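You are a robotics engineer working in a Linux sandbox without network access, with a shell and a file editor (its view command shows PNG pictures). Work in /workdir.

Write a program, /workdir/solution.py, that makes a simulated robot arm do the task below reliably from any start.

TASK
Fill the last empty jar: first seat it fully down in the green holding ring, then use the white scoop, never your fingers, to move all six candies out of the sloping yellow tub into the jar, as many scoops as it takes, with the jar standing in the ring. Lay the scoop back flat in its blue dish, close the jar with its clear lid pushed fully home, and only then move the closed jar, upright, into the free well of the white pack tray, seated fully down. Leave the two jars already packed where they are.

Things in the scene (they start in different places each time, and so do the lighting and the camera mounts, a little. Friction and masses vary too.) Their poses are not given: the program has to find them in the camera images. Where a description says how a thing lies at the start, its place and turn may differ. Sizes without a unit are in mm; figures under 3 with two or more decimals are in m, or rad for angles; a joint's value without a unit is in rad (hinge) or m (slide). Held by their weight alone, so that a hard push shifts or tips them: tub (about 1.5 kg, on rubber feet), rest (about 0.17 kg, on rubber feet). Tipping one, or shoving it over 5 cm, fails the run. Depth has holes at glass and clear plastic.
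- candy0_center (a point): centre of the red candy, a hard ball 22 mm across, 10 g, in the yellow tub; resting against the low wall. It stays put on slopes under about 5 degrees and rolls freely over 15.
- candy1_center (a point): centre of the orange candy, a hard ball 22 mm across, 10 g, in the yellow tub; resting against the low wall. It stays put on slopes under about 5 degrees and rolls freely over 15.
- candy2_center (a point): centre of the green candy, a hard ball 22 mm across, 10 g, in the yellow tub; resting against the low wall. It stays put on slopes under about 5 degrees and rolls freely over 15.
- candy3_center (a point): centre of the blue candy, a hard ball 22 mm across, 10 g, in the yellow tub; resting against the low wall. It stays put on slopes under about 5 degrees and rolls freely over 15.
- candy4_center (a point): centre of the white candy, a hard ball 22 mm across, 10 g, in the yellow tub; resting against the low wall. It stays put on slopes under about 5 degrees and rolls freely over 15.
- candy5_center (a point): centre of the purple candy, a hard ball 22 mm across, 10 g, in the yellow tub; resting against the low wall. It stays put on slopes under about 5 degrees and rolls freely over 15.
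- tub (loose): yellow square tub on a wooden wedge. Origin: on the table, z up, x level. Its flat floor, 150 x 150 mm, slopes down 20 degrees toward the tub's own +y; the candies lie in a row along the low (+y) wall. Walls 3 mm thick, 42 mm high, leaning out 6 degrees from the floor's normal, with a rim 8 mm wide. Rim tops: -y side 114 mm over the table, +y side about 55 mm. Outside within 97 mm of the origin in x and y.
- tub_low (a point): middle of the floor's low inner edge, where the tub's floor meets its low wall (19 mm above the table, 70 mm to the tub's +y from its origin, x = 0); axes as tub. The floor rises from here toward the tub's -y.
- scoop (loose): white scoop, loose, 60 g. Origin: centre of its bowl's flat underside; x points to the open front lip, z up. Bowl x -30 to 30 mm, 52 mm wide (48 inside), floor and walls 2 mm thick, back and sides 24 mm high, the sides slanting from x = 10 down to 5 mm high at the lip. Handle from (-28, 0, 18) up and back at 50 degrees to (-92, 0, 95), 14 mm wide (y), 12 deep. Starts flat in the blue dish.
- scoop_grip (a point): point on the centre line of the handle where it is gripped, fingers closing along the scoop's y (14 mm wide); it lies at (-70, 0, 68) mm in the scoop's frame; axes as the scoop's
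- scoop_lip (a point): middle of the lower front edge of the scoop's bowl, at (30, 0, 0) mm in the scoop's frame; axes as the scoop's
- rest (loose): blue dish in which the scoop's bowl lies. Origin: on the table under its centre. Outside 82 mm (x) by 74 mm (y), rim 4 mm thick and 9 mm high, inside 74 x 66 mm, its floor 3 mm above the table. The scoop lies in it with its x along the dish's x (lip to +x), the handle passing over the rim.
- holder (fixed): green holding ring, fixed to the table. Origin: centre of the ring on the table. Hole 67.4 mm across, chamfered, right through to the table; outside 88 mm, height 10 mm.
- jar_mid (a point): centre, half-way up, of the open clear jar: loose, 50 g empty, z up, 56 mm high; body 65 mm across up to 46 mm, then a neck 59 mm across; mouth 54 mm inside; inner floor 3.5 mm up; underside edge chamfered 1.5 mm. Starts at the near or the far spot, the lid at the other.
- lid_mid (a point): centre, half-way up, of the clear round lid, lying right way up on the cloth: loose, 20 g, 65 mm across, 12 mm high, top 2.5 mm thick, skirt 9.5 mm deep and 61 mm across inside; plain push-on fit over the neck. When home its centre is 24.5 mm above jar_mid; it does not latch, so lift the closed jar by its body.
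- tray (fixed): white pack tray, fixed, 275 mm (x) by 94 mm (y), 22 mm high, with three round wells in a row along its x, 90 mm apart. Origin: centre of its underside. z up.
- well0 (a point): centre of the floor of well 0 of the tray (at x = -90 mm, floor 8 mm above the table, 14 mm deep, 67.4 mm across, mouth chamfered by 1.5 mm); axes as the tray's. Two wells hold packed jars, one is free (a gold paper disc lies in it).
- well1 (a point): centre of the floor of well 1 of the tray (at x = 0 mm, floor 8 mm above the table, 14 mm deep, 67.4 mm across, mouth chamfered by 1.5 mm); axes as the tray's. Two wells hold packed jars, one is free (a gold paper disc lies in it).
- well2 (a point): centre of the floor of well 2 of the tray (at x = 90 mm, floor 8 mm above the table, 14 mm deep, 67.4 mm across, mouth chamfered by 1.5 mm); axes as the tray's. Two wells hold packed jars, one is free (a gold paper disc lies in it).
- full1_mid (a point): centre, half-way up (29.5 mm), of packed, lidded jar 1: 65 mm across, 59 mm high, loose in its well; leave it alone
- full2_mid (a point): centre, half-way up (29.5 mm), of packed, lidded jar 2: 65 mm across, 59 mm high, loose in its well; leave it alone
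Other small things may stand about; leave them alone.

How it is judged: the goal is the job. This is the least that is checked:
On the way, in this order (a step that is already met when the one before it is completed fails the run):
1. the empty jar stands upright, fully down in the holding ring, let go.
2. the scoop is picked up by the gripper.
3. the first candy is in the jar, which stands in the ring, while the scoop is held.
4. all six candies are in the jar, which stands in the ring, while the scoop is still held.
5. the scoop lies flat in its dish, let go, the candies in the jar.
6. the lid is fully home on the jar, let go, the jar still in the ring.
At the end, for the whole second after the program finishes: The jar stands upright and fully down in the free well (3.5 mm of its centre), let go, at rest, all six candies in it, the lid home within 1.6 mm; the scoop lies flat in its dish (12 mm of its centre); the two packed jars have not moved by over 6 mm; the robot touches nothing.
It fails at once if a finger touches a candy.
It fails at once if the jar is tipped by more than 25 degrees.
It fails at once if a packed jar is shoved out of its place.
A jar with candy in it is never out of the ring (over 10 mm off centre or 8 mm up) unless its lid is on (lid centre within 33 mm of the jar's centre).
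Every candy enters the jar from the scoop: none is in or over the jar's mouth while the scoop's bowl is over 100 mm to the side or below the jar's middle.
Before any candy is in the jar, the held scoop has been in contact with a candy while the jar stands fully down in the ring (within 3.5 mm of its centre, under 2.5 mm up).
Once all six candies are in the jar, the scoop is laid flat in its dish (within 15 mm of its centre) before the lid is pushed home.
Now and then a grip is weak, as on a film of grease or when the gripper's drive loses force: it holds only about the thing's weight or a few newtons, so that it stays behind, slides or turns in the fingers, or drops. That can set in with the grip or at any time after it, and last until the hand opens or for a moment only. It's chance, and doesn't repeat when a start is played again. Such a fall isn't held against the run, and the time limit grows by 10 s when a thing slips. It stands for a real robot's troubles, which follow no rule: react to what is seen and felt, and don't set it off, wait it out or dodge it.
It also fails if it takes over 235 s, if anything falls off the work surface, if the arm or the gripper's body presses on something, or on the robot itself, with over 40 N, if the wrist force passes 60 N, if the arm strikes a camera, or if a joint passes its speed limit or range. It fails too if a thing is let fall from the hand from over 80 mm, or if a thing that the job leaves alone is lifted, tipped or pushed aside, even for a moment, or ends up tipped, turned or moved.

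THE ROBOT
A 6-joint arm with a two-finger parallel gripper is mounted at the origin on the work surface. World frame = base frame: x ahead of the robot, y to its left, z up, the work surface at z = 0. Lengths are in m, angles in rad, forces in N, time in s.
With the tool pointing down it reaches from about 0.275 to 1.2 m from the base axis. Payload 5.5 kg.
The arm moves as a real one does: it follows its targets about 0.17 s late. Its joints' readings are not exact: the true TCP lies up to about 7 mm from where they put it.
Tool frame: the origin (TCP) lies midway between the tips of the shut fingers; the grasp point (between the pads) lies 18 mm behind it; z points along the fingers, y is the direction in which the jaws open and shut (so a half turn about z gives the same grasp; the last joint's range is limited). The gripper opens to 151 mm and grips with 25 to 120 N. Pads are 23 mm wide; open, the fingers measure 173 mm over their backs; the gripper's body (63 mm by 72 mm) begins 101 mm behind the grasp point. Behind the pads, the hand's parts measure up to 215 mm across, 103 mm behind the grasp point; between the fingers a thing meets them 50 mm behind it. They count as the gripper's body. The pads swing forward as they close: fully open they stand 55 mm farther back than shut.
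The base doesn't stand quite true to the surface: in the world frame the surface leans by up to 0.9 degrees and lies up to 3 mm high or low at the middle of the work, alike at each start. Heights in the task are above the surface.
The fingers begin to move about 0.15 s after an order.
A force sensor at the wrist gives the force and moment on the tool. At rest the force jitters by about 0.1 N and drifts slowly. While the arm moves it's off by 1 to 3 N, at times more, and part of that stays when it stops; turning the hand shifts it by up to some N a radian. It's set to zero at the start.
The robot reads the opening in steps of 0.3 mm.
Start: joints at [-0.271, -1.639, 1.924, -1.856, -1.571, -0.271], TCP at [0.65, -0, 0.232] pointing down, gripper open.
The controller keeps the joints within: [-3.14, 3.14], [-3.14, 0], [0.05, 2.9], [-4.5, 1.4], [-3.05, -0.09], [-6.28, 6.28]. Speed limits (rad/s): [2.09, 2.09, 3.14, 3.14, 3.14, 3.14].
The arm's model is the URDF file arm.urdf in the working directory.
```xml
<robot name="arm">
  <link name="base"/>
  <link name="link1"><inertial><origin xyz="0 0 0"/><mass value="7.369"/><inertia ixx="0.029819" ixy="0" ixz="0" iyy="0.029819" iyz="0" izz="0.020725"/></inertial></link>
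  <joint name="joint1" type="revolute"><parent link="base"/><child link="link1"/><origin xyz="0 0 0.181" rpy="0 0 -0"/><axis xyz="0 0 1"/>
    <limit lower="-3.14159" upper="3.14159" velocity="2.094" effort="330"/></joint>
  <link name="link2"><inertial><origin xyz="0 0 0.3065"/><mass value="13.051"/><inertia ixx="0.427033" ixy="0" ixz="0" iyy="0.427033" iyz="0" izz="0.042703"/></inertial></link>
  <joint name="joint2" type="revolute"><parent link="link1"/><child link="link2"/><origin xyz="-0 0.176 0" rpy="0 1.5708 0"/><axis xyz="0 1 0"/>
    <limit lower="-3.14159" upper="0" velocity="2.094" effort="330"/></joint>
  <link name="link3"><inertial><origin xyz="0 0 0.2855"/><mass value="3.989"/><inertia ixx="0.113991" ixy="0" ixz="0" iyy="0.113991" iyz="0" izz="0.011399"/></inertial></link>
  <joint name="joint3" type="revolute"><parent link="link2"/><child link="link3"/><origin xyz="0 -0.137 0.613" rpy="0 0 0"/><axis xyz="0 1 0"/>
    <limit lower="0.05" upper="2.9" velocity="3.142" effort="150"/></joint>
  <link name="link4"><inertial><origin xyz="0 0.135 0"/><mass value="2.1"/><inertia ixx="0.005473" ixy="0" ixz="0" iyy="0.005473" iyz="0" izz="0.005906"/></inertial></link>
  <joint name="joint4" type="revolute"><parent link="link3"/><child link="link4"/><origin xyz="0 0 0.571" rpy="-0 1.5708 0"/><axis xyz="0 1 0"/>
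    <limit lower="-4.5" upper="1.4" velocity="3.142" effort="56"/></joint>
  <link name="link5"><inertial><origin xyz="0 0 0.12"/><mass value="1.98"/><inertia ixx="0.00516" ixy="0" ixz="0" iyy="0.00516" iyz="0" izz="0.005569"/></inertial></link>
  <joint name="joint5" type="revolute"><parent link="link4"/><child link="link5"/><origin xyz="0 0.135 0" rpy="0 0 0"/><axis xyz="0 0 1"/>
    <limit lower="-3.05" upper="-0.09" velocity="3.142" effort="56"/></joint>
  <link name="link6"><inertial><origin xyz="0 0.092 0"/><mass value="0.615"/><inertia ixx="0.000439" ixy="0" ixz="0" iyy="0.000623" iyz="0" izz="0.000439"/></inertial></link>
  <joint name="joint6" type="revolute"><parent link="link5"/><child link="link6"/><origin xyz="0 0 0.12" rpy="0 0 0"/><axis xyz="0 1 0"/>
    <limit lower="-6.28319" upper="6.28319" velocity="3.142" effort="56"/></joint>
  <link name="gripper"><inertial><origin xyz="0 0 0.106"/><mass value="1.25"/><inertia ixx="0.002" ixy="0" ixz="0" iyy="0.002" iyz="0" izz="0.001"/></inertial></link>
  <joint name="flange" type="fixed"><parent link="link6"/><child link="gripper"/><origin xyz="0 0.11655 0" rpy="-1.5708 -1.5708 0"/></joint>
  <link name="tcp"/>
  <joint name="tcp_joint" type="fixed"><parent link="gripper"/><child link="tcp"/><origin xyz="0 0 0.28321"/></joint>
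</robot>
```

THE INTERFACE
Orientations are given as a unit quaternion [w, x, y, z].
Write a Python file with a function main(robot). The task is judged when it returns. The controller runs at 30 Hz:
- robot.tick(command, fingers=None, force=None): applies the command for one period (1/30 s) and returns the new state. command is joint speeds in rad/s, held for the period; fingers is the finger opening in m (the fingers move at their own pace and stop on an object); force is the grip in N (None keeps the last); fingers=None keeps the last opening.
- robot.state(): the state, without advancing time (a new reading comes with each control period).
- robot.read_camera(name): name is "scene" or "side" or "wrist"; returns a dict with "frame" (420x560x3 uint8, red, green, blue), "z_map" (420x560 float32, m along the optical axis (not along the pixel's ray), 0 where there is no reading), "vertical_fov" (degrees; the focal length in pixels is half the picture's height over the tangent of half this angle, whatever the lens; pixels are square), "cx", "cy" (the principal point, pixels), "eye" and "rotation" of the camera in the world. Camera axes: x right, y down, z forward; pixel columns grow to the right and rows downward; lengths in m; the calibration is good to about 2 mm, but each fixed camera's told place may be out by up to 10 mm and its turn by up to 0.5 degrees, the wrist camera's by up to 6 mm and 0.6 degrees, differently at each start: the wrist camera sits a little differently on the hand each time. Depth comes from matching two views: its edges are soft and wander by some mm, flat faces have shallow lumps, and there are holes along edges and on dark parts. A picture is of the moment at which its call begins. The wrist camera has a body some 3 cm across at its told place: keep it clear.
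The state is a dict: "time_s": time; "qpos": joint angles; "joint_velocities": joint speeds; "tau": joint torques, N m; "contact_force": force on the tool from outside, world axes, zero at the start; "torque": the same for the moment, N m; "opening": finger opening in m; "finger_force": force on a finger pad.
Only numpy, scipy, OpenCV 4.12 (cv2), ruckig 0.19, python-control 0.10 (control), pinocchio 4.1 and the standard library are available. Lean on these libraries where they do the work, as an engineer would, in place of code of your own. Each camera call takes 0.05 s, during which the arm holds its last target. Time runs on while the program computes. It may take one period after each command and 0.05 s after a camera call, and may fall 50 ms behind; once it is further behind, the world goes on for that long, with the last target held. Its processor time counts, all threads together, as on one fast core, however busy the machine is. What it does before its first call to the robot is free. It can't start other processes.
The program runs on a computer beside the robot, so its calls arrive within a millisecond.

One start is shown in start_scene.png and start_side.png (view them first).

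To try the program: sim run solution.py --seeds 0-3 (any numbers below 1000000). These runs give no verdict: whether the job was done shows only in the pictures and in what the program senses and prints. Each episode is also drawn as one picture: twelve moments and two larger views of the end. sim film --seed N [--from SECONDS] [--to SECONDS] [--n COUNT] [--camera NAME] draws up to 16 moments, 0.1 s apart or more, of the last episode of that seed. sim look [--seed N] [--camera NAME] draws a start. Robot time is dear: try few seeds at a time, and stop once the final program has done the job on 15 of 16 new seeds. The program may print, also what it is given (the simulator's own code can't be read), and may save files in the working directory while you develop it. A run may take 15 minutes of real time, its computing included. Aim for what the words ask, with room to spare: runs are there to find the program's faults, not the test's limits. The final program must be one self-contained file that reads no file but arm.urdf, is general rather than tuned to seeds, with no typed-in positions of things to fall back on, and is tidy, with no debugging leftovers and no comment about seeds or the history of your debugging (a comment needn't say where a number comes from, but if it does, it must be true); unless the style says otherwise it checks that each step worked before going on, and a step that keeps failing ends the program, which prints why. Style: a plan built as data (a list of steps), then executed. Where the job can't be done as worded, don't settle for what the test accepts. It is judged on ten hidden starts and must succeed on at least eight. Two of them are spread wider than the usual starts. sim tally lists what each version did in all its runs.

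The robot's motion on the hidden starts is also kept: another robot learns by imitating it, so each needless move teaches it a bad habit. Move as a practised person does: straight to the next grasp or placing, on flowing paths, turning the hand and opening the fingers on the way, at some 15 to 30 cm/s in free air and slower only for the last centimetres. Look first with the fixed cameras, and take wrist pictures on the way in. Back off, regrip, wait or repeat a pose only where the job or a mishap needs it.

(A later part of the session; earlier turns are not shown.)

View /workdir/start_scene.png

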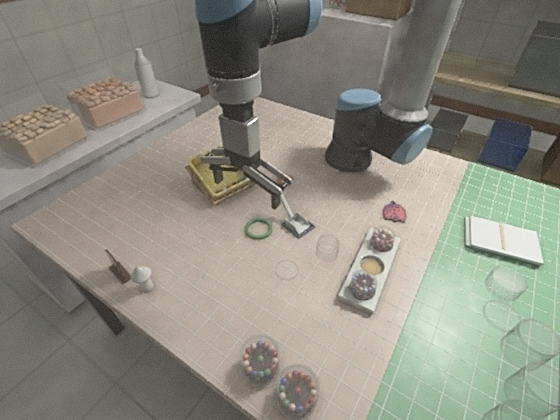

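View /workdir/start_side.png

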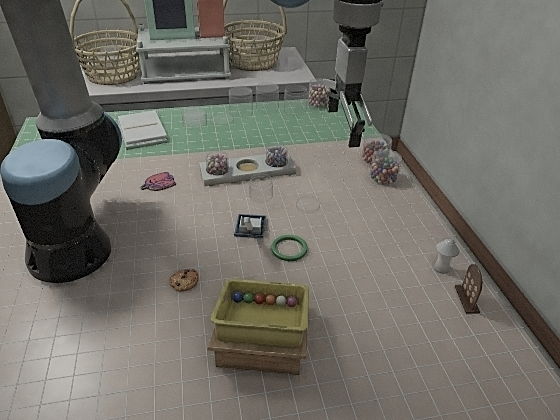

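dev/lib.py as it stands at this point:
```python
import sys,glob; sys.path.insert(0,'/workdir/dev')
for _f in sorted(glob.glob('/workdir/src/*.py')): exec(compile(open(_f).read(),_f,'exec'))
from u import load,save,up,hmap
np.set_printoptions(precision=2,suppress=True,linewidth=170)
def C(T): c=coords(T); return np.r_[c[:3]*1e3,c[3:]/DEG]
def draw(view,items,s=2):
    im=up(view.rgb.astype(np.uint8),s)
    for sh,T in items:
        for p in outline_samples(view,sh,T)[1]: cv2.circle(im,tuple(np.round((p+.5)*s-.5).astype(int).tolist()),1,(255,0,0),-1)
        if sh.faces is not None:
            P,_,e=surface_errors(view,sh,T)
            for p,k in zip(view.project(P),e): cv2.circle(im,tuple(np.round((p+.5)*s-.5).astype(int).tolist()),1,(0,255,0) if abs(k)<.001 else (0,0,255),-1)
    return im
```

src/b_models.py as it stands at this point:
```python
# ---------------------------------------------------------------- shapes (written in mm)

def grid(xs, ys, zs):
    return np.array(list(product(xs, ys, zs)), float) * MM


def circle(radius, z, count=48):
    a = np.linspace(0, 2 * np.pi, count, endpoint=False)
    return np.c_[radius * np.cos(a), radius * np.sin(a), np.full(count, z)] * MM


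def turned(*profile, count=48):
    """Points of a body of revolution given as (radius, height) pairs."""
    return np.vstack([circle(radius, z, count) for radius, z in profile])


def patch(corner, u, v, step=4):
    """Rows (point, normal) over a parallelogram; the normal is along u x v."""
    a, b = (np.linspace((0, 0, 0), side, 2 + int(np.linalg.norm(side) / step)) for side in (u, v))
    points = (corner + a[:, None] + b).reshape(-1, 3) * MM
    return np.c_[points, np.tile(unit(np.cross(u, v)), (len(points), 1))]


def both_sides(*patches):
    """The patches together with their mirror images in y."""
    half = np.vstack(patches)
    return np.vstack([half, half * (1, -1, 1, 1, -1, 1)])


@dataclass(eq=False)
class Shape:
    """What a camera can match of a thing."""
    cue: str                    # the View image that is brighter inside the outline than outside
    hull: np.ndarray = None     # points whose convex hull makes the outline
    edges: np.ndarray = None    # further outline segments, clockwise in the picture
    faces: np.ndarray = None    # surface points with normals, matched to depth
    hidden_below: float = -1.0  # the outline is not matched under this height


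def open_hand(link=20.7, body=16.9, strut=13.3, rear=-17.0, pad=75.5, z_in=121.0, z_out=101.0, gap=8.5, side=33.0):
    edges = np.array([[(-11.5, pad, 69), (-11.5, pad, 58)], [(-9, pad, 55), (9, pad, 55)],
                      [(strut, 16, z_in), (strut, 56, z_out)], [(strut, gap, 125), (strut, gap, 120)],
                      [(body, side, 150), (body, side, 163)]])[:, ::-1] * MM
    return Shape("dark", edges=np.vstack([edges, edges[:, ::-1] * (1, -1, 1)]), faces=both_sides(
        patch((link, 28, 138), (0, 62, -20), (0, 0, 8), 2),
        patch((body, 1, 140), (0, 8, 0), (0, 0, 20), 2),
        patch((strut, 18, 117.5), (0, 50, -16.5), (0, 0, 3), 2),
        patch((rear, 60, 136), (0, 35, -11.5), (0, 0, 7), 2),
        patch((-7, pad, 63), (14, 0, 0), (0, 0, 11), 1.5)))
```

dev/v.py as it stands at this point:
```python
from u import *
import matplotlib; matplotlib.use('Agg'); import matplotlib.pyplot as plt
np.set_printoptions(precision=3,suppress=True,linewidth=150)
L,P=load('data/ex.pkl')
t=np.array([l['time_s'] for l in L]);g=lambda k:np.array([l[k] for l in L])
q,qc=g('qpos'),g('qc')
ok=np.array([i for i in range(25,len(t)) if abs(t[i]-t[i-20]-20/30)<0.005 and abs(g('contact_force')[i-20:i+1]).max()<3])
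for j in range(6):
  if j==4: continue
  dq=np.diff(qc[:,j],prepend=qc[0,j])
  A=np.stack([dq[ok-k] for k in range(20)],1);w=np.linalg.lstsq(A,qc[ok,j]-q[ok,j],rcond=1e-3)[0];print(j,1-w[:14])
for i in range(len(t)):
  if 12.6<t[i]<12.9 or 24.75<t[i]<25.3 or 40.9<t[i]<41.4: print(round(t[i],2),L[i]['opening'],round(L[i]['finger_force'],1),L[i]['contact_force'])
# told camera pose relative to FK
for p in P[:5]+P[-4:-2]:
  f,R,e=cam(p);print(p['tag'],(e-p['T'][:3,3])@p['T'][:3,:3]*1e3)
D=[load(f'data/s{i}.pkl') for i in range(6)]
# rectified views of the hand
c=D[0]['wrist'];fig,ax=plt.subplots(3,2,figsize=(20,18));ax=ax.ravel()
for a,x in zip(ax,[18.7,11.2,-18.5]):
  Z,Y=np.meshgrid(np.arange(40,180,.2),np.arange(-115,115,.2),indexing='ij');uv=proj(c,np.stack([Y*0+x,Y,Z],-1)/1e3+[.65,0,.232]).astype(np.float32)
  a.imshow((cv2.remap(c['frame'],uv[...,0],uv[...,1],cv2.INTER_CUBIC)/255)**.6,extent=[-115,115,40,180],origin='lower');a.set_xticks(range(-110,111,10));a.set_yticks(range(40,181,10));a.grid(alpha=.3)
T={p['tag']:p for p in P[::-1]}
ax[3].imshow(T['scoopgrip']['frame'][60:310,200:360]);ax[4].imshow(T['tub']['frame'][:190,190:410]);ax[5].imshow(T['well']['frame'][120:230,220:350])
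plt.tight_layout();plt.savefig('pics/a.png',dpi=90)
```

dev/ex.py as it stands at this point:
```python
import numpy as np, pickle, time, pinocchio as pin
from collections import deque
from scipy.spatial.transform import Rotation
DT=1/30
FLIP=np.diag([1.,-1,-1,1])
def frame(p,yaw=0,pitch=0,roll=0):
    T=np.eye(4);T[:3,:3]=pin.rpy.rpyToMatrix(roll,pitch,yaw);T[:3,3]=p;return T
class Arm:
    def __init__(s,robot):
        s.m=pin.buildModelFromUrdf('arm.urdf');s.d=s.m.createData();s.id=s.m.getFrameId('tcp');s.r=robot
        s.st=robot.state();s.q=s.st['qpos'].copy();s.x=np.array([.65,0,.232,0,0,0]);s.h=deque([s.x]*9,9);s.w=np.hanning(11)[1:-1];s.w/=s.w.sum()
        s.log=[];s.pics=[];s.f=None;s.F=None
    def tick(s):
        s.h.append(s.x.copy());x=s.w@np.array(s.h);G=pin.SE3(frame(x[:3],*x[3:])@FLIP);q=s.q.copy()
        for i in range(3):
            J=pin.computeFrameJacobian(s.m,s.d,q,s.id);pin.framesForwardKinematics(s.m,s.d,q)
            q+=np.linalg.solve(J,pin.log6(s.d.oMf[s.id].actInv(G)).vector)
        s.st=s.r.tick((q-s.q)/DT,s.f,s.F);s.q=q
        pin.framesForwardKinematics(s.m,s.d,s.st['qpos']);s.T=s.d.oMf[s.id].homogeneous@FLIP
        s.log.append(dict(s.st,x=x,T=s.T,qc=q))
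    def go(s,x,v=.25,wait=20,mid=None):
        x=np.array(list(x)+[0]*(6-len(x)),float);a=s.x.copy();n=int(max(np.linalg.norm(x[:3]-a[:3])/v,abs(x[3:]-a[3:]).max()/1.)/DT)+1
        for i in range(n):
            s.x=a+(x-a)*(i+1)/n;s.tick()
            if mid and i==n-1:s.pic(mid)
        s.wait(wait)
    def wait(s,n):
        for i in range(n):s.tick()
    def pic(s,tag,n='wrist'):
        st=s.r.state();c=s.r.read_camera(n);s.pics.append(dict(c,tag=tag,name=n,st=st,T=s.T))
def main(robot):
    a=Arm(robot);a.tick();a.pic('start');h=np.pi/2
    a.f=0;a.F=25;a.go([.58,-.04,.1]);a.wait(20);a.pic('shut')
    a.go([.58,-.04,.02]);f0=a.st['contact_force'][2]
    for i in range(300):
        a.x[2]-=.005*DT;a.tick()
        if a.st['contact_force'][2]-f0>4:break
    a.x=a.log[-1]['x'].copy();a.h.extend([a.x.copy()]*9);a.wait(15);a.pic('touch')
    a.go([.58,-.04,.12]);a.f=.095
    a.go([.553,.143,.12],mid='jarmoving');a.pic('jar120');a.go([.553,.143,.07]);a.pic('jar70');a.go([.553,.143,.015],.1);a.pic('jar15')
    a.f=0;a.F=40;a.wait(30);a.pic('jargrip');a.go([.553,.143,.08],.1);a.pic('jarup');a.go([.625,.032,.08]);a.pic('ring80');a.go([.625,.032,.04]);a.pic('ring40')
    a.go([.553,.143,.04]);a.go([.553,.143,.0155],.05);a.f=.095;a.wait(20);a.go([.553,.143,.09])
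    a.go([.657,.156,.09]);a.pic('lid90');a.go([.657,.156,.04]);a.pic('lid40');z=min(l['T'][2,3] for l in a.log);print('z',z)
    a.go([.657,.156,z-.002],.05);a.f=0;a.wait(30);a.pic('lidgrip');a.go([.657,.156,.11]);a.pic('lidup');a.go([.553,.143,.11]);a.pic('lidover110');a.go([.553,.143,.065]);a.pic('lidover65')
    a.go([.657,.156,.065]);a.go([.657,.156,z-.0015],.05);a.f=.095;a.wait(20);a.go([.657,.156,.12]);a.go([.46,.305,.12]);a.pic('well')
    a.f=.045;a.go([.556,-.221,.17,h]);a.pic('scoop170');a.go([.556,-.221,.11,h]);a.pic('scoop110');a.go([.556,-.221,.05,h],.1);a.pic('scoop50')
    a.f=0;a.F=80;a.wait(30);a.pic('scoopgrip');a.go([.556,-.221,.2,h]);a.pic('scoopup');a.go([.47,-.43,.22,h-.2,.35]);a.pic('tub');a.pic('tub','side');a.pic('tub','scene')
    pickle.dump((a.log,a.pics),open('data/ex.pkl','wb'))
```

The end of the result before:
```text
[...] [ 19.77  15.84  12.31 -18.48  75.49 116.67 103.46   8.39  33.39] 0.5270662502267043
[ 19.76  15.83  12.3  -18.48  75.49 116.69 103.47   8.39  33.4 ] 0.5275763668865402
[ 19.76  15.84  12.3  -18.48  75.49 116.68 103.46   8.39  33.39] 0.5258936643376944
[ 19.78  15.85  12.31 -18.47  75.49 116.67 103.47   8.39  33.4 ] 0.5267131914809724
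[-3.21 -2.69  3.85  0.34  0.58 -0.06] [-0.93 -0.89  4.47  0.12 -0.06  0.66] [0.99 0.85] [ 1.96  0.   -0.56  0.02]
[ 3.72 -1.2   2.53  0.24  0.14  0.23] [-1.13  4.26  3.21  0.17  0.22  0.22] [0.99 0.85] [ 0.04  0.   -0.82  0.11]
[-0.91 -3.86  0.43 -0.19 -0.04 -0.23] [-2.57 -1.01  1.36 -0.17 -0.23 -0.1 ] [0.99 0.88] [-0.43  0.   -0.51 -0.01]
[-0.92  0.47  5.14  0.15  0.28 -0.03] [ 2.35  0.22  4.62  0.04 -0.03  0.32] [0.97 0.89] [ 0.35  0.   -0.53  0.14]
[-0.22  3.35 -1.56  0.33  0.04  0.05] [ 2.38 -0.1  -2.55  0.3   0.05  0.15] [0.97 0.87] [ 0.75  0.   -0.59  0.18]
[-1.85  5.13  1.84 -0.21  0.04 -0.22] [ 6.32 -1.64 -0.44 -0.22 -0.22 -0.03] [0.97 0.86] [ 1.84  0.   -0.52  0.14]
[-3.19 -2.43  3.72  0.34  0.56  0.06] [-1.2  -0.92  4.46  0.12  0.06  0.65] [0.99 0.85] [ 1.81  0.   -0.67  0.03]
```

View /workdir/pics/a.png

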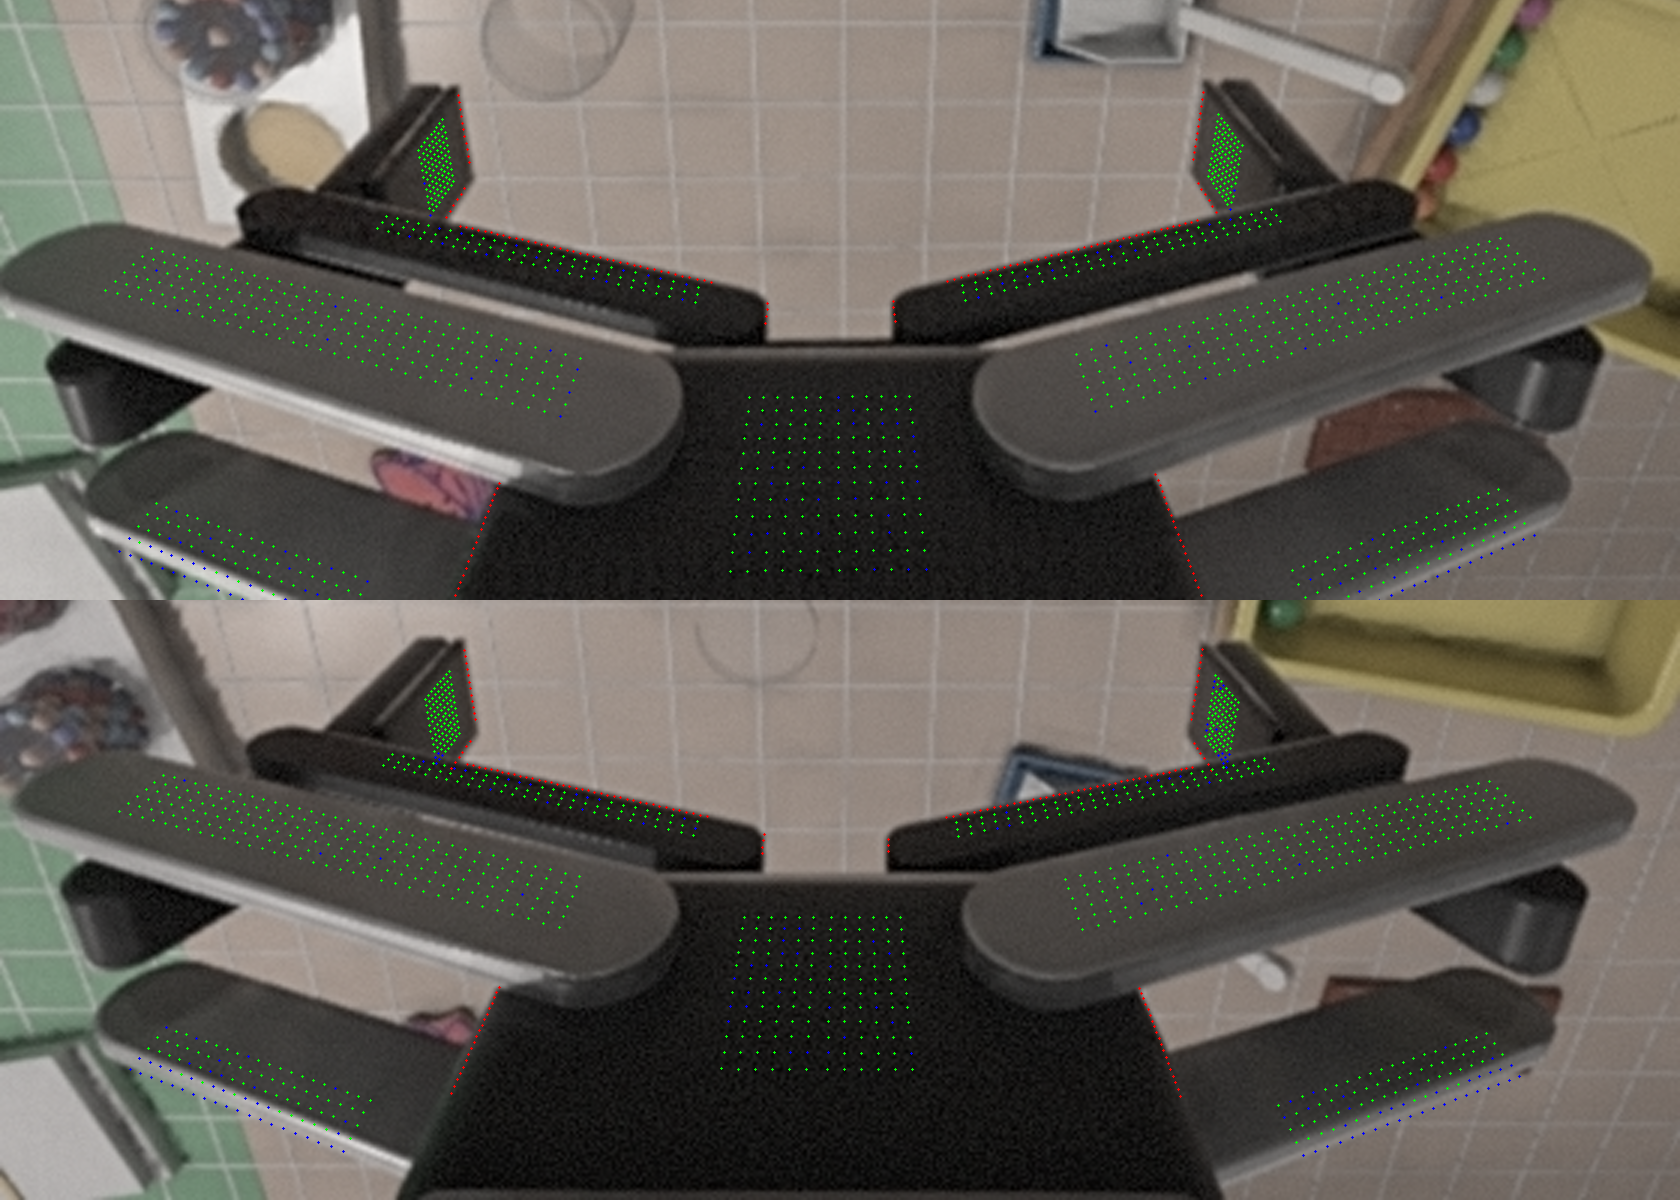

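```bash
cd /workdir; python3 - <<'E'
s=open('src/b_models.py').read()
s=s[:s.index('def open_hand')]+'''# Edges and flat faces of the fully open hand, as measured in wrist pictures.
HAND_EDGES = MM * np.array([
    [(-11.5, 75.5, 58), (-11.5, 75.5, 69)], [(9, 75.5, 55), (-9, 75.5, 55)], [(12.3, 56, 103.5), (12.3, 16, 116.7)],
    [(12.3, 8.4, 120), (12.3, 8.4, 125)], [(15.85, 33.4, 163), (15.85, 33.4, 150)]])
OPEN_HAND = Shape("dark", edges=np.vstack([HAND_EDGES, HAND_EDGES[:, ::-1] * (1, -1, 1)]), faces=both_sides(
    patch((19.8, 28, 138), (0, 62, -20), (0, 0, 8), 1.5), patch((-18.4, 50, 135), (0, 45, -14.8), (0, 0, 6), 1.5),
    patch((15.85, 1, 140), (0, 8, 0), (0, 0, 20), 1.5), patch((12.3, 18, 117.5), (0, 50, -16.5), (0, 0, 3), 1.5),
    patch((-7, 75.5, 62), (14, 0, 0), (0, 0, 10), 1.5)))

RING_TOP, JAR_TOP, LID_HOME, WELL_FLOOR, WELL_DEPTH, DISH_FLOOR = MM * np.array([10, 56, 46.5, 8, 14, 3])
RING = Shape("green", turned((44, 0), (44, 8), (42, 10)))
DISC = Shape("gold", circle(29, 0.5))
LID = Shape("clear", turned((32.5, 0), (32.5, 12)))
JAR = Shape("clear", turned((32.5, 2), (32.5, 46), (29.5, 56)))
CLOSED_JAR = Shape("clear", turned((32.5, 2), (32.5, 58.5)), hidden_below=0.015)
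MOUTH = np.roll(circle(27, 56), 6, axis=0)[:13]
SEATED_JAR = Shape("clear", JAR.hull, edges=np.stack([MOUTH[:-1], MOUTH[1:]], 1), hidden_below=RING_TOP)
DISH = Shape("blue", grid((-41, 41), (-37, 37), (0, 9)))

LIP = pose(30 * MM)
GRIP = pose(-70 * MM, 0, 68 * MM)
SCOOP = Shape("white", np.vstack([grid((-30, 10), (-26, 26), (0, 24)), grid((30,), (-26, 26), (0, 4))]),
              edges=MM * np.array([[(-38, -7, 30), (-88, -7, 90)], [(-88, 7, 90), (-38, 7, 30)]]),
              faces=np.vstack([patch((-20, -16, 2), (44, 0, 0), (0, 32, 0), 3),
                               patch((-29.8, -2, 29.5), (0, 4, 0), (-50, 0, 60.1), 2)]))

# The tub's frame has x toward its low wall; FLOOR is the middle of the floor's low edge, x down the slope.
SLOPE = 20 * DEG
WALL_LEAN = np.tan(6 * DEG)
FLOOR = pose(70 * MM, 0, 19 * MM, pitch=SLOPE)


def tub_shape(half=87.4, top=42):
    corners = grid((-75 - half + 12, -75 + half - 12), (12 - half, half - 12), (top - 3, top))
    rim = (corners[:, None] + circle(12, 0, 16)).reshape(-1, 3)
    lean = 22 * WALL_LEAN
    faces = both_sides(patch((-135, 4, 0), (100, 0, 0), (0, 60, 0), 9),
                       patch((-135, 75 + 12 * WALL_LEAN, 12), (105, 0, 0), (0, lean, 22), 7),
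                       patch((26 * WALL_LEAN, 2, 26), (10 * WALL_LEAN, 0, 10), (0, 60, 0), 5))
    return Shape("yellow", moved(FLOOR, np.vstack([rim, grid((-150, 0), (-75, 75), (0,))])),
                 faces=np.c_[moved(FLOOR, faces[:, :3]), faces[:, 3:] @ FLOOR[:3, :3].T])


TUB = tub_shape()


'''
open('src/b_models.py','w').write(s)
E
cat > dev/t1.py <<'E'
from lib import *
L,P=load('data/ex.pkl')
c=P[0];v=View(c,inv(c['T'])@told_camera(c));m=match(v,OPEN_HAND,np.eye(4),ANY_WAY,.008);print(C(m.pose),m[1:]);mount=inv(m.pose)@v.camera
ims=[];rows=[]
for c in P:
    if c['name']!='wrist':continue
    t0=time.process_time();v=View(c,c['T']@mount);g=v.ground;t1=time.process_time()
    print(c['tag'],C(c['T'])[:4],'ground',C(g@pose(*c['T'][:2,3]))[[2,4,5]],round(t1-t0,3));it=[]
    for n,sh,T,h,fr in [('ring',RING,pose(.625,.032),0,(X,Y)),('jar',JAR,pose(.553,.143),0,(X,Y)),('sjar',SEATED_JAR,pose(.553,.143),0,(X,Y)),('lid',LID,pose(.657,.156),0,(X,Y)),('disc',DISC,pose(.46,.305),.008,(X,Y)),('dish',DISH,pose(.556,-.151,0,1.57),0,(X,Y,YAW)),('scoop',SCOOP,pose(.556,-.151,0,1.57),.003,ANY_WAY),('tub',TUB,pose(.47,-.38,0,1.37),0,(X,Y,Z,YAW))]:
        t0=time.process_time();m=match(v,sh,v.standing(T,h),fr);t1=time.process_time()
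        if m.outline>.3:
            e=outline_errors(v,sh,m.pose,.003)[2];rows.append((n,c['tag'],C(m.pose),np.array(m[1:]),round(np.median(e[e<.5])*1e3,2),round(t1-t0,3)));it.append((sh,m.pose))
    if c['tag'] in('jar70','lidover110','scoop110','tub'):ims.append(draw(v,it))
for r in sorted(rows,key=lambda r:r[0]):print(*r)
save('a',np.vstack([np.hstack(ims[:2]),np.hstack(ims[2:])]))
E
python3 dev/t1.py 2>&1
```

View /workdir/pics/a.png

```text
[-0.93 -0.93  4.43  0.15 -0.07  0.65] (np.float64(0.9875), np.float64(0.892271662763466))
start [650.02  -0.01 232.01   0.  ] ground [ 2.69 -0.55  0.03] 0.121
shut [580. -40. 100.  -0.] ground [ 1.18 -0.49 -0.01] 0.076
touch [580.11 -40.08   2.19   0.01] ground [ 0.76 -0.49 -0.01] 0.006
jarmoving [563.98  72.26 120.02  -0.  ] ground [ 2.23 -0.58  0.08] 0.006
jar120 [553.03 142.83 120.     0.  ] ground [ 2.91 -0.62  0.15] 0.005
jar70 [552.97 143.    70.15  -0.  ] ground [ 2.77 -0.63  0.14] 0.005
jar15 [552.99 143.    15.07  -0.  ] ground [ 2.56 -0.62  0.15] 0.14
jargrip [553.53 142.99  15.43   0.  ] ground [ 2.51 -0.62  0.14] 0.005
jarup [552.96 143.    79.88   0.  ] ground [ 2.78 -0.62  0.14] 0.005
ring80 [624.84  32.17  79.94  -0.  ] ground [ 2.33 -0.56  0.05] 0.005
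ring40 [624.91  32.02  40.08  -0.  ] ground [ 2.2  -0.56  0.05] 0.006
lid90 [656.81 155.97  89.98  -0.  ] ground [ 4.09 -0.63  0.17] 0.009
lid40 [656.97 156.    40.13  -0.  ] ground [ 3.93 -0.64  0.16] 0.005
lidgrip [657.05 156.     0.23  -0.  ] ground [ 3.78 -0.65  0.15] 0.009
lidup [657.04 156.   109.83   0.  ] ground [ 4.15 -0.63  0.16] 0.008
lidover110 [553.17 143.03 110.01  -0.  ] ground [ 2.9  -0.62  0.14] 0.006
lidover65 [552.95 143.    65.12  -0.  ] ground [ 2.74 -0.62  0.14] 0.1
well [460.15 304.9  120.01   0.  ] ground [ 4.03 -0.71  0.34] 0.005
scoop170 [ 555.97 -220.82  169.97   89.96] ground [-0.51 -0.6  -0.22] 0.006
scoop110 [ 555.98 -220.99  110.14   90.  ] ground [-0.69 -0.6  -0.22] 0.006
scoop50 [ 555.99 -220.99   50.06   90.  ] ground [-0.86 -0.6  -0.21] 0.113
scoopgrip [ 556.03 -221.     50.02   90.  ] ground [-0.86 -0.6  -0.22] 0.005
scoopup [ 556.04 -221.03  199.85   90.  ] ground [-0.46 -0.6  -0.23] 0.005
tub [ 470.08 -429.81  219.96   78.55] ground [-1.06 -0.52 -0.24] 0.007
disc start [471.85 301.45   9.16  -0.    -0.55   0.03] [0.72 0.72] -0.32 0.012
disc jarmoving [475.13 300.68   9.64  -0.    -0.58   0.08] [0.63 0.63] -1.52 0.01
disc jar120 [474.6  301.33  10.48  -0.    -0.62   0.15] [0.64 0.64] -0.35 0.011
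disc jar70 [475.84 299.39  10.31  -0.    -0.63   0.14] [0.47 0.47] -0.27 0.01
disc jar15 [472.74 303.71  10.11  -0.    -0.62   0.15] [0.34 0.34] -1.5 0.01
disc jargrip [472.7  303.42  10.03  -0.    -0.62   0.14] [0.32 0.32] -1.72 0.011
disc jarup [474.28 302.27  10.33  -0.    -0.62   0.14] [0.64 0.64] -0.93 0.01
disc ring80 [470.5  305.36   9.07  -0.    -0.56   0.05] [0.33 0.33] -1.2 0.016
disc ring40 [468.93 310.01   8.91  -0.    -0.56   0.05] [0.37 0.37] -0.15 0.012
disc lid40 [454.05 299.49  10.07  -0.    -0.64   0.16] [0.33 0.33] 0.12 0.013
disc lidup [460.15 309.78  10.41  -0.    -0.63   0.16] [0.49 0.49] 0.07 0.01
disc lidover110 [476.3  299.36  10.45  -0.    -0.62   0.14] [0.57 0.57] -0.55 0.009
disc lidover65 [475.41 300.76  10.29  -0.    -0.62   0.14] [0.56 0.56] -1.24 0.01
disc well [476.64 301.65  12.22  -0.    -0.71   0.34] [0.78 0.78] -0.93 0.01
dish start [ 558.61 -149.34    1.73   88.04   -0.05   -0.54] [0.71 0.71] -0.49 0.031
dish shut [ 558.8  -148.69    1.02   87.62   -0.01   -0.49] [0.84 0.84] -0.31 0.011
dish touch [ 558.06 -148.33    0.59   87.76   -0.01   -0.49] [0.55 0.55] -0.09 0.01
dish jarmoving [ 559.05 -148.74    1.89   87.25   -0.1    -0.58] [0.76 0.76] -0.15 0.009
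dish jar120 [ 559.26 -148.75    2.21   87.51   -0.18   -0.61] [0.66 0.66] -0.24 0.009
dish jar70 [ 560.04 -148.29    2.11   88.4    -0.16   -0.62] [0.4 0.4] -0.1 0.009
dish jarup [ 559.95 -148.43    2.12   88.29   -0.16   -0.62] [0.44 0.44] -0.06 0.01
dish ring80 [ 558.35 -148.31    1.54   87.42   -0.07   -0.55] [0.59 0.59] -0.18 0.014
dish ring40 [ 558.19 -148.18    1.39   87.67   -0.07   -0.56] [0.59 0.59] -0.21 0.012
dish lid90 [ 558.42 -148.4     2.1    87.63   -0.2    -0.63] [0.47 0.47] -0.19 0.015
dish lid40 [ 560.76 -147.58    2.02   87.75   -0.18   -0.63] [0.33 0.33] -0.04 0.012
dish lidup [ 558.67 -148.4     2.21   87.36   -0.19   -0.62] [0.54 0.54] -0.13 0.009
dish lidover110 [ 559.58 -148.72    2.24   87.39   -0.17   -0.62] [0.61 0.61] -0.12 0.012
dish lidover65 [ 560.39 -148.33    2.1    88.21   -0.16   -0.61] [0.37 0.37] -0.03 0.009
dish scoop170 [ 560.95 -151.96   -0.72   87.64    0.19   -0.61] [0.94 0.94] -0.15 0.009
dish scoop110 [ 560.88 -151.24   -0.9    87.91    0.2    -0.61] [0.93 0.93] -0.07 0.012
dish scoop50 [ 560.84 -150.61   -1.06   87.87    0.19   -0.61] [0.95 0.95] -0.1 0.01
dish scoopgrip [ 560.86 -150.59   -1.09   87.86    0.2    -0.61] [0.95 0.95] -0.06 0.01
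dish scoopup [ 560.64 -152.06   -0.69   87.94    0.21   -0.61] [0.93 0.93] -0.09 0.01
jar start [558.84 138.4    1.9   -0.    -0.55   0.03] [1. 1.] -0.19 0.012
jar shut [558.62 138.86   0.96   0.    -0.49  -0.01] [1. 1.] -0.26 0.009
jar touch [558.73 139.98   0.55   0.    -0.49  -0.01] [0.62 0.62] -0.11 0.01
jar jarmoving [558.7  139.54   2.27  -0.    -0.58   0.08] [0.9 0.9] -0.22 0.009
jar jar120 [559.01 140.13   2.97  -0.    -0.62   0.15] [1. 1.] -0.18 0.012
jar jar70 [558.93 140.5    2.82  -0.    -0.63   0.14] [1. 1.] -0.23 0.01
jar jar15 [558.92 140.97   2.62  -0.    -0.62   0.15] [1. 1.] -0.22 0.01
jar jargrip [559.39 142.86   2.57  -0.    -0.62   0.14] [0.96 0.96] -0.22 0.011
jar lid90 [559.05 142.65   2.97  -0.    -0.63   0.17] [0.82 0.82] -0.12 0.011
jar lid40 [558.92 143.1    2.81  -0.    -0.64   0.16] [0.47 0.47] 0.04 0.017
jar lidup [559.42 142.64   3.04  -0.    -0.63   0.16] [0.51 0.51] -0.08 0.011
jar lidover110 [558.77 142.1    2.96  -0.    -0.62   0.14] [0.59 0.59] -0.04 0.013
jar lidover65 [558.71 142.41   2.8   -0.    -0.62   0.14] [0.6 0.6] 0.12 0.01
jar well [558.91 143.44   4.29  -0.    -0.71   0.34] [1. 1.] -0.2 0.009
lid start [661.91 149.78   2.88  -0.    -0.55   0.03] [1. 1.] -0.51 0.01
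lid shut [661.63 150.22   1.84   0.    -0.49  -0.01] [1. 1.] -0.62 0.01
lid touch [661.8  152.14   1.44   0.    -0.49  -0.01] [0.41 0.41] -0.03 0.009
lid jarmoving [661.86 150.91   3.33  -0.    -0.58   0.08] [1. 1.] -0.52 0.009
lid jar120 [661.99 151.57   4.12  -0.    -0.62   0.15] [1. 1.] -0.46 0.012
lid jar70 [661.91 151.95   3.98  -0.    -0.63   0.14] [1. 1.] -0.48 0.013
lid jar15 [661.88 152.43   3.77  -0.    -0.62   0.15] [0.99 0.99] -0.51 0.009
lid jargrip [661.82 152.39   3.7   -0.    -0.62   0.14] [1. 1.] -0.5 0.012
lid jarup [661.95 151.92   3.99  -0.    -0.62   0.14] [1. 1.] -0.5 0.012
lid ring80 [662.11 151.15   2.8   -0.    -0.56   0.05] [1. 1.] -0.6 0.015
lid ring40 [662.08 151.52   2.67  -0.    -0.56   0.05] [1. 1.] -0.61 0.015
lid lid90 [662.48 152.34   4.14  -0.    -0.63   0.17] [1. 1.] -0.53 0.017
lid lid40 [662.4  152.76   3.99  -0.    -0.64   0.16] [0.99 0.99] -0.57 0.009
lid lidgrip [662.57 155.89   3.85  -0.    -0.65   0.15] [0.89 0.89] -0.66 0.014
ring start [627.89  29.62   2.49  -0.    -0.55   0.03] [1. 1.] -0.67 0.019
ring shut [627.71  30.39   1.58   0.    -0.49  -0.01] [1. 1.] -0.7 0.012
ring touch [627.37  31.57   1.16   0.    -0.49  -0.01] [0.8 0.8] -0.63 0.013
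ring jarmoving [628.29  31.02   2.83  -0.    -0.58   0.08] [1. 1.] -0.7 0.012
ring jar120 [628.19  31.35   3.43  -0.    -0.62   0.15] [1. 1.] -0.85 0.011
ring jar70 [627.8   31.56   3.31  -0.    -0.63   0.14] [0.8 0.8] -0.84 0.012
ring jar15 [627.41  31.27   3.08  -0.    -0.62   0.15] [0.65 0.65] -0.68 0.012
ring jargrip [627.41  31.27   3.03  -0.    -0.62   0.14] [0.61 0.61] -0.68 0.012
ring jarup [628.15  31.68   3.32  -0.    -0.62   0.14] [0.91 0.91] -0.91 0.012
ring ring80 [627.83  31.19   2.36  -0.    -0.56   0.05] [0.88 0.88] -0.75 0.012
ring ring40 [627.06  31.43   2.22  -0.    -0.56   0.05] [0.58 0.58] -0.29 0.015
ring lid90 [626.92  31.68   3.39  -0.    -0.63   0.17] [0.57 0.57] -0.61 0.015
ring lid40 [626.47  31.88   3.25  -0.    -0.64   0.16] [0.51 0.51] -0.38 0.015
ring lidgrip [628.01  34.17   3.14  -0.    -0.65   0.15] [0.47 0.47] -0.82 0.017
ring lidup [627.33  31.26   3.48  -0.    -0.63   0.16] [0.66 0.66] -0.7 0.012
ring lidover110 [628.19  31.47   3.44  -0.    -0.62   0.14] [0.95 0.95] -0.9 0.013
ring lidover65 [627.79  31.47   3.27  -0.    -0.62   0.14] [0.74 0.74] -0.85 0.012
scoop start [ 558.74 -149.37    4.87   89.76   -0.74   -2.41] [0.95 0.74] -0.19 0.011
scoop shut [ 558.72 -149.25    4.02   89.76   -0.06   -1.66] [0.84 0.8 ] -0.3 0.012
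scoop touch [ 559.2  -148.41    3.86   88.92   -0.15   -1.61] [0.67 0.63] -0.12 0.012
scoop jarmoving [ 558.91 -148.86    5.14   90.26   -0.08   -1.85] [0.59 0.72] -0.39 0.011
scoop ring80 [ 558.93 -148.53    4.7    88.89   -0.43   -1.14] [0.68 0.72] -0.19 0.013
scoop ring40 [ 559.17 -148.36    4.53   89.2     0.13   -1.23] [0.51 0.58] 0.01 0.02
scoop lidup [ 559.06 -148.26    5.47   91.03   -0.3    -1.35] [0.32 0.49] 0.09 0.016
scoop scoop170 [ 560.76 -152.68    2.64   89.81   -0.05   -0.87] [0.96 0.95] 0.21 0.012
scoop scoop110 [ 560.51 -152.21    2.54   89.66    0.1    -0.31] [0.88 0.91] 0.11 0.012
scoop scoop50 [ 560.73 -151.63    2.15   89.77    0.24   -0.83] [0.85 0.89] 0.1 0.011
scoop scoopgrip [ 556.3  -150.9     2.69   89.89   -0.41   -0.39] [0.89 0.87] 0.1 0.011
scoop scoopup [ 555.87 -152.09    3.2    89.84   -0.38    0.32] [0.94 0.94] 0.26 0.013
sjar start [559.07 138.28   1.9   -0.    -0.55   0.03] [0.94 0.94] -0.11 0.009
sjar shut [558.78 138.64   0.96   0.    -0.49  -0.01] [0.86 0.86] -0.18 0.009
sjar touch [558.96 139.73   0.55   0.    -0.49  -0.01] [0.35 0.35] -0.14 0.008
sjar jarmoving [558.91 139.45   2.27  -0.    -0.58   0.08] [0.86 0.86] -0.16 0.008
sjar jar120 [559.12 140.15   2.97  -0.    -0.62   0.15] [1. 1.] -0.1 0.013
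sjar jar70 [559.16 140.52   2.83  -0.    -0.63   0.14] [1. 1.] -0.12 0.008
sjar jar15 [559.15 141.02   2.62  -0.    -0.62   0.15] [1. 1.] -0.13 0.008
sjar jargrip [559.55 142.91   2.57  -0.    -0.62   0.14] [0.95 0.95] -0.12 0.013
sjar lid90 [559.27 142.66   2.97  -0.    -0.63   0.17] [0.76 0.76] -0.1 0.01
sjar lid40 [559.02 143.21   2.81  -0.    -0.64   0.16] [0.3 0.3] -0.15 0.01
sjar lidup [559.4  142.61   3.04  -0.    -0.63   0.16] [0.76 0.76] -0.08 0.011
sjar lidover110 [558.92 142.08   2.96  -0.    -0.62   0.14] [0.52 0.52] -0.1 0.011
sjar lidover65 [553.61 142.73   2.74  -0.    -0.62   0.14] [0.35 0.35] 1.1 0.008
sjar well [558.9  143.71   4.29  -0.    -0.71   0.34] [0.82 0.82] -0.14 0.008
```

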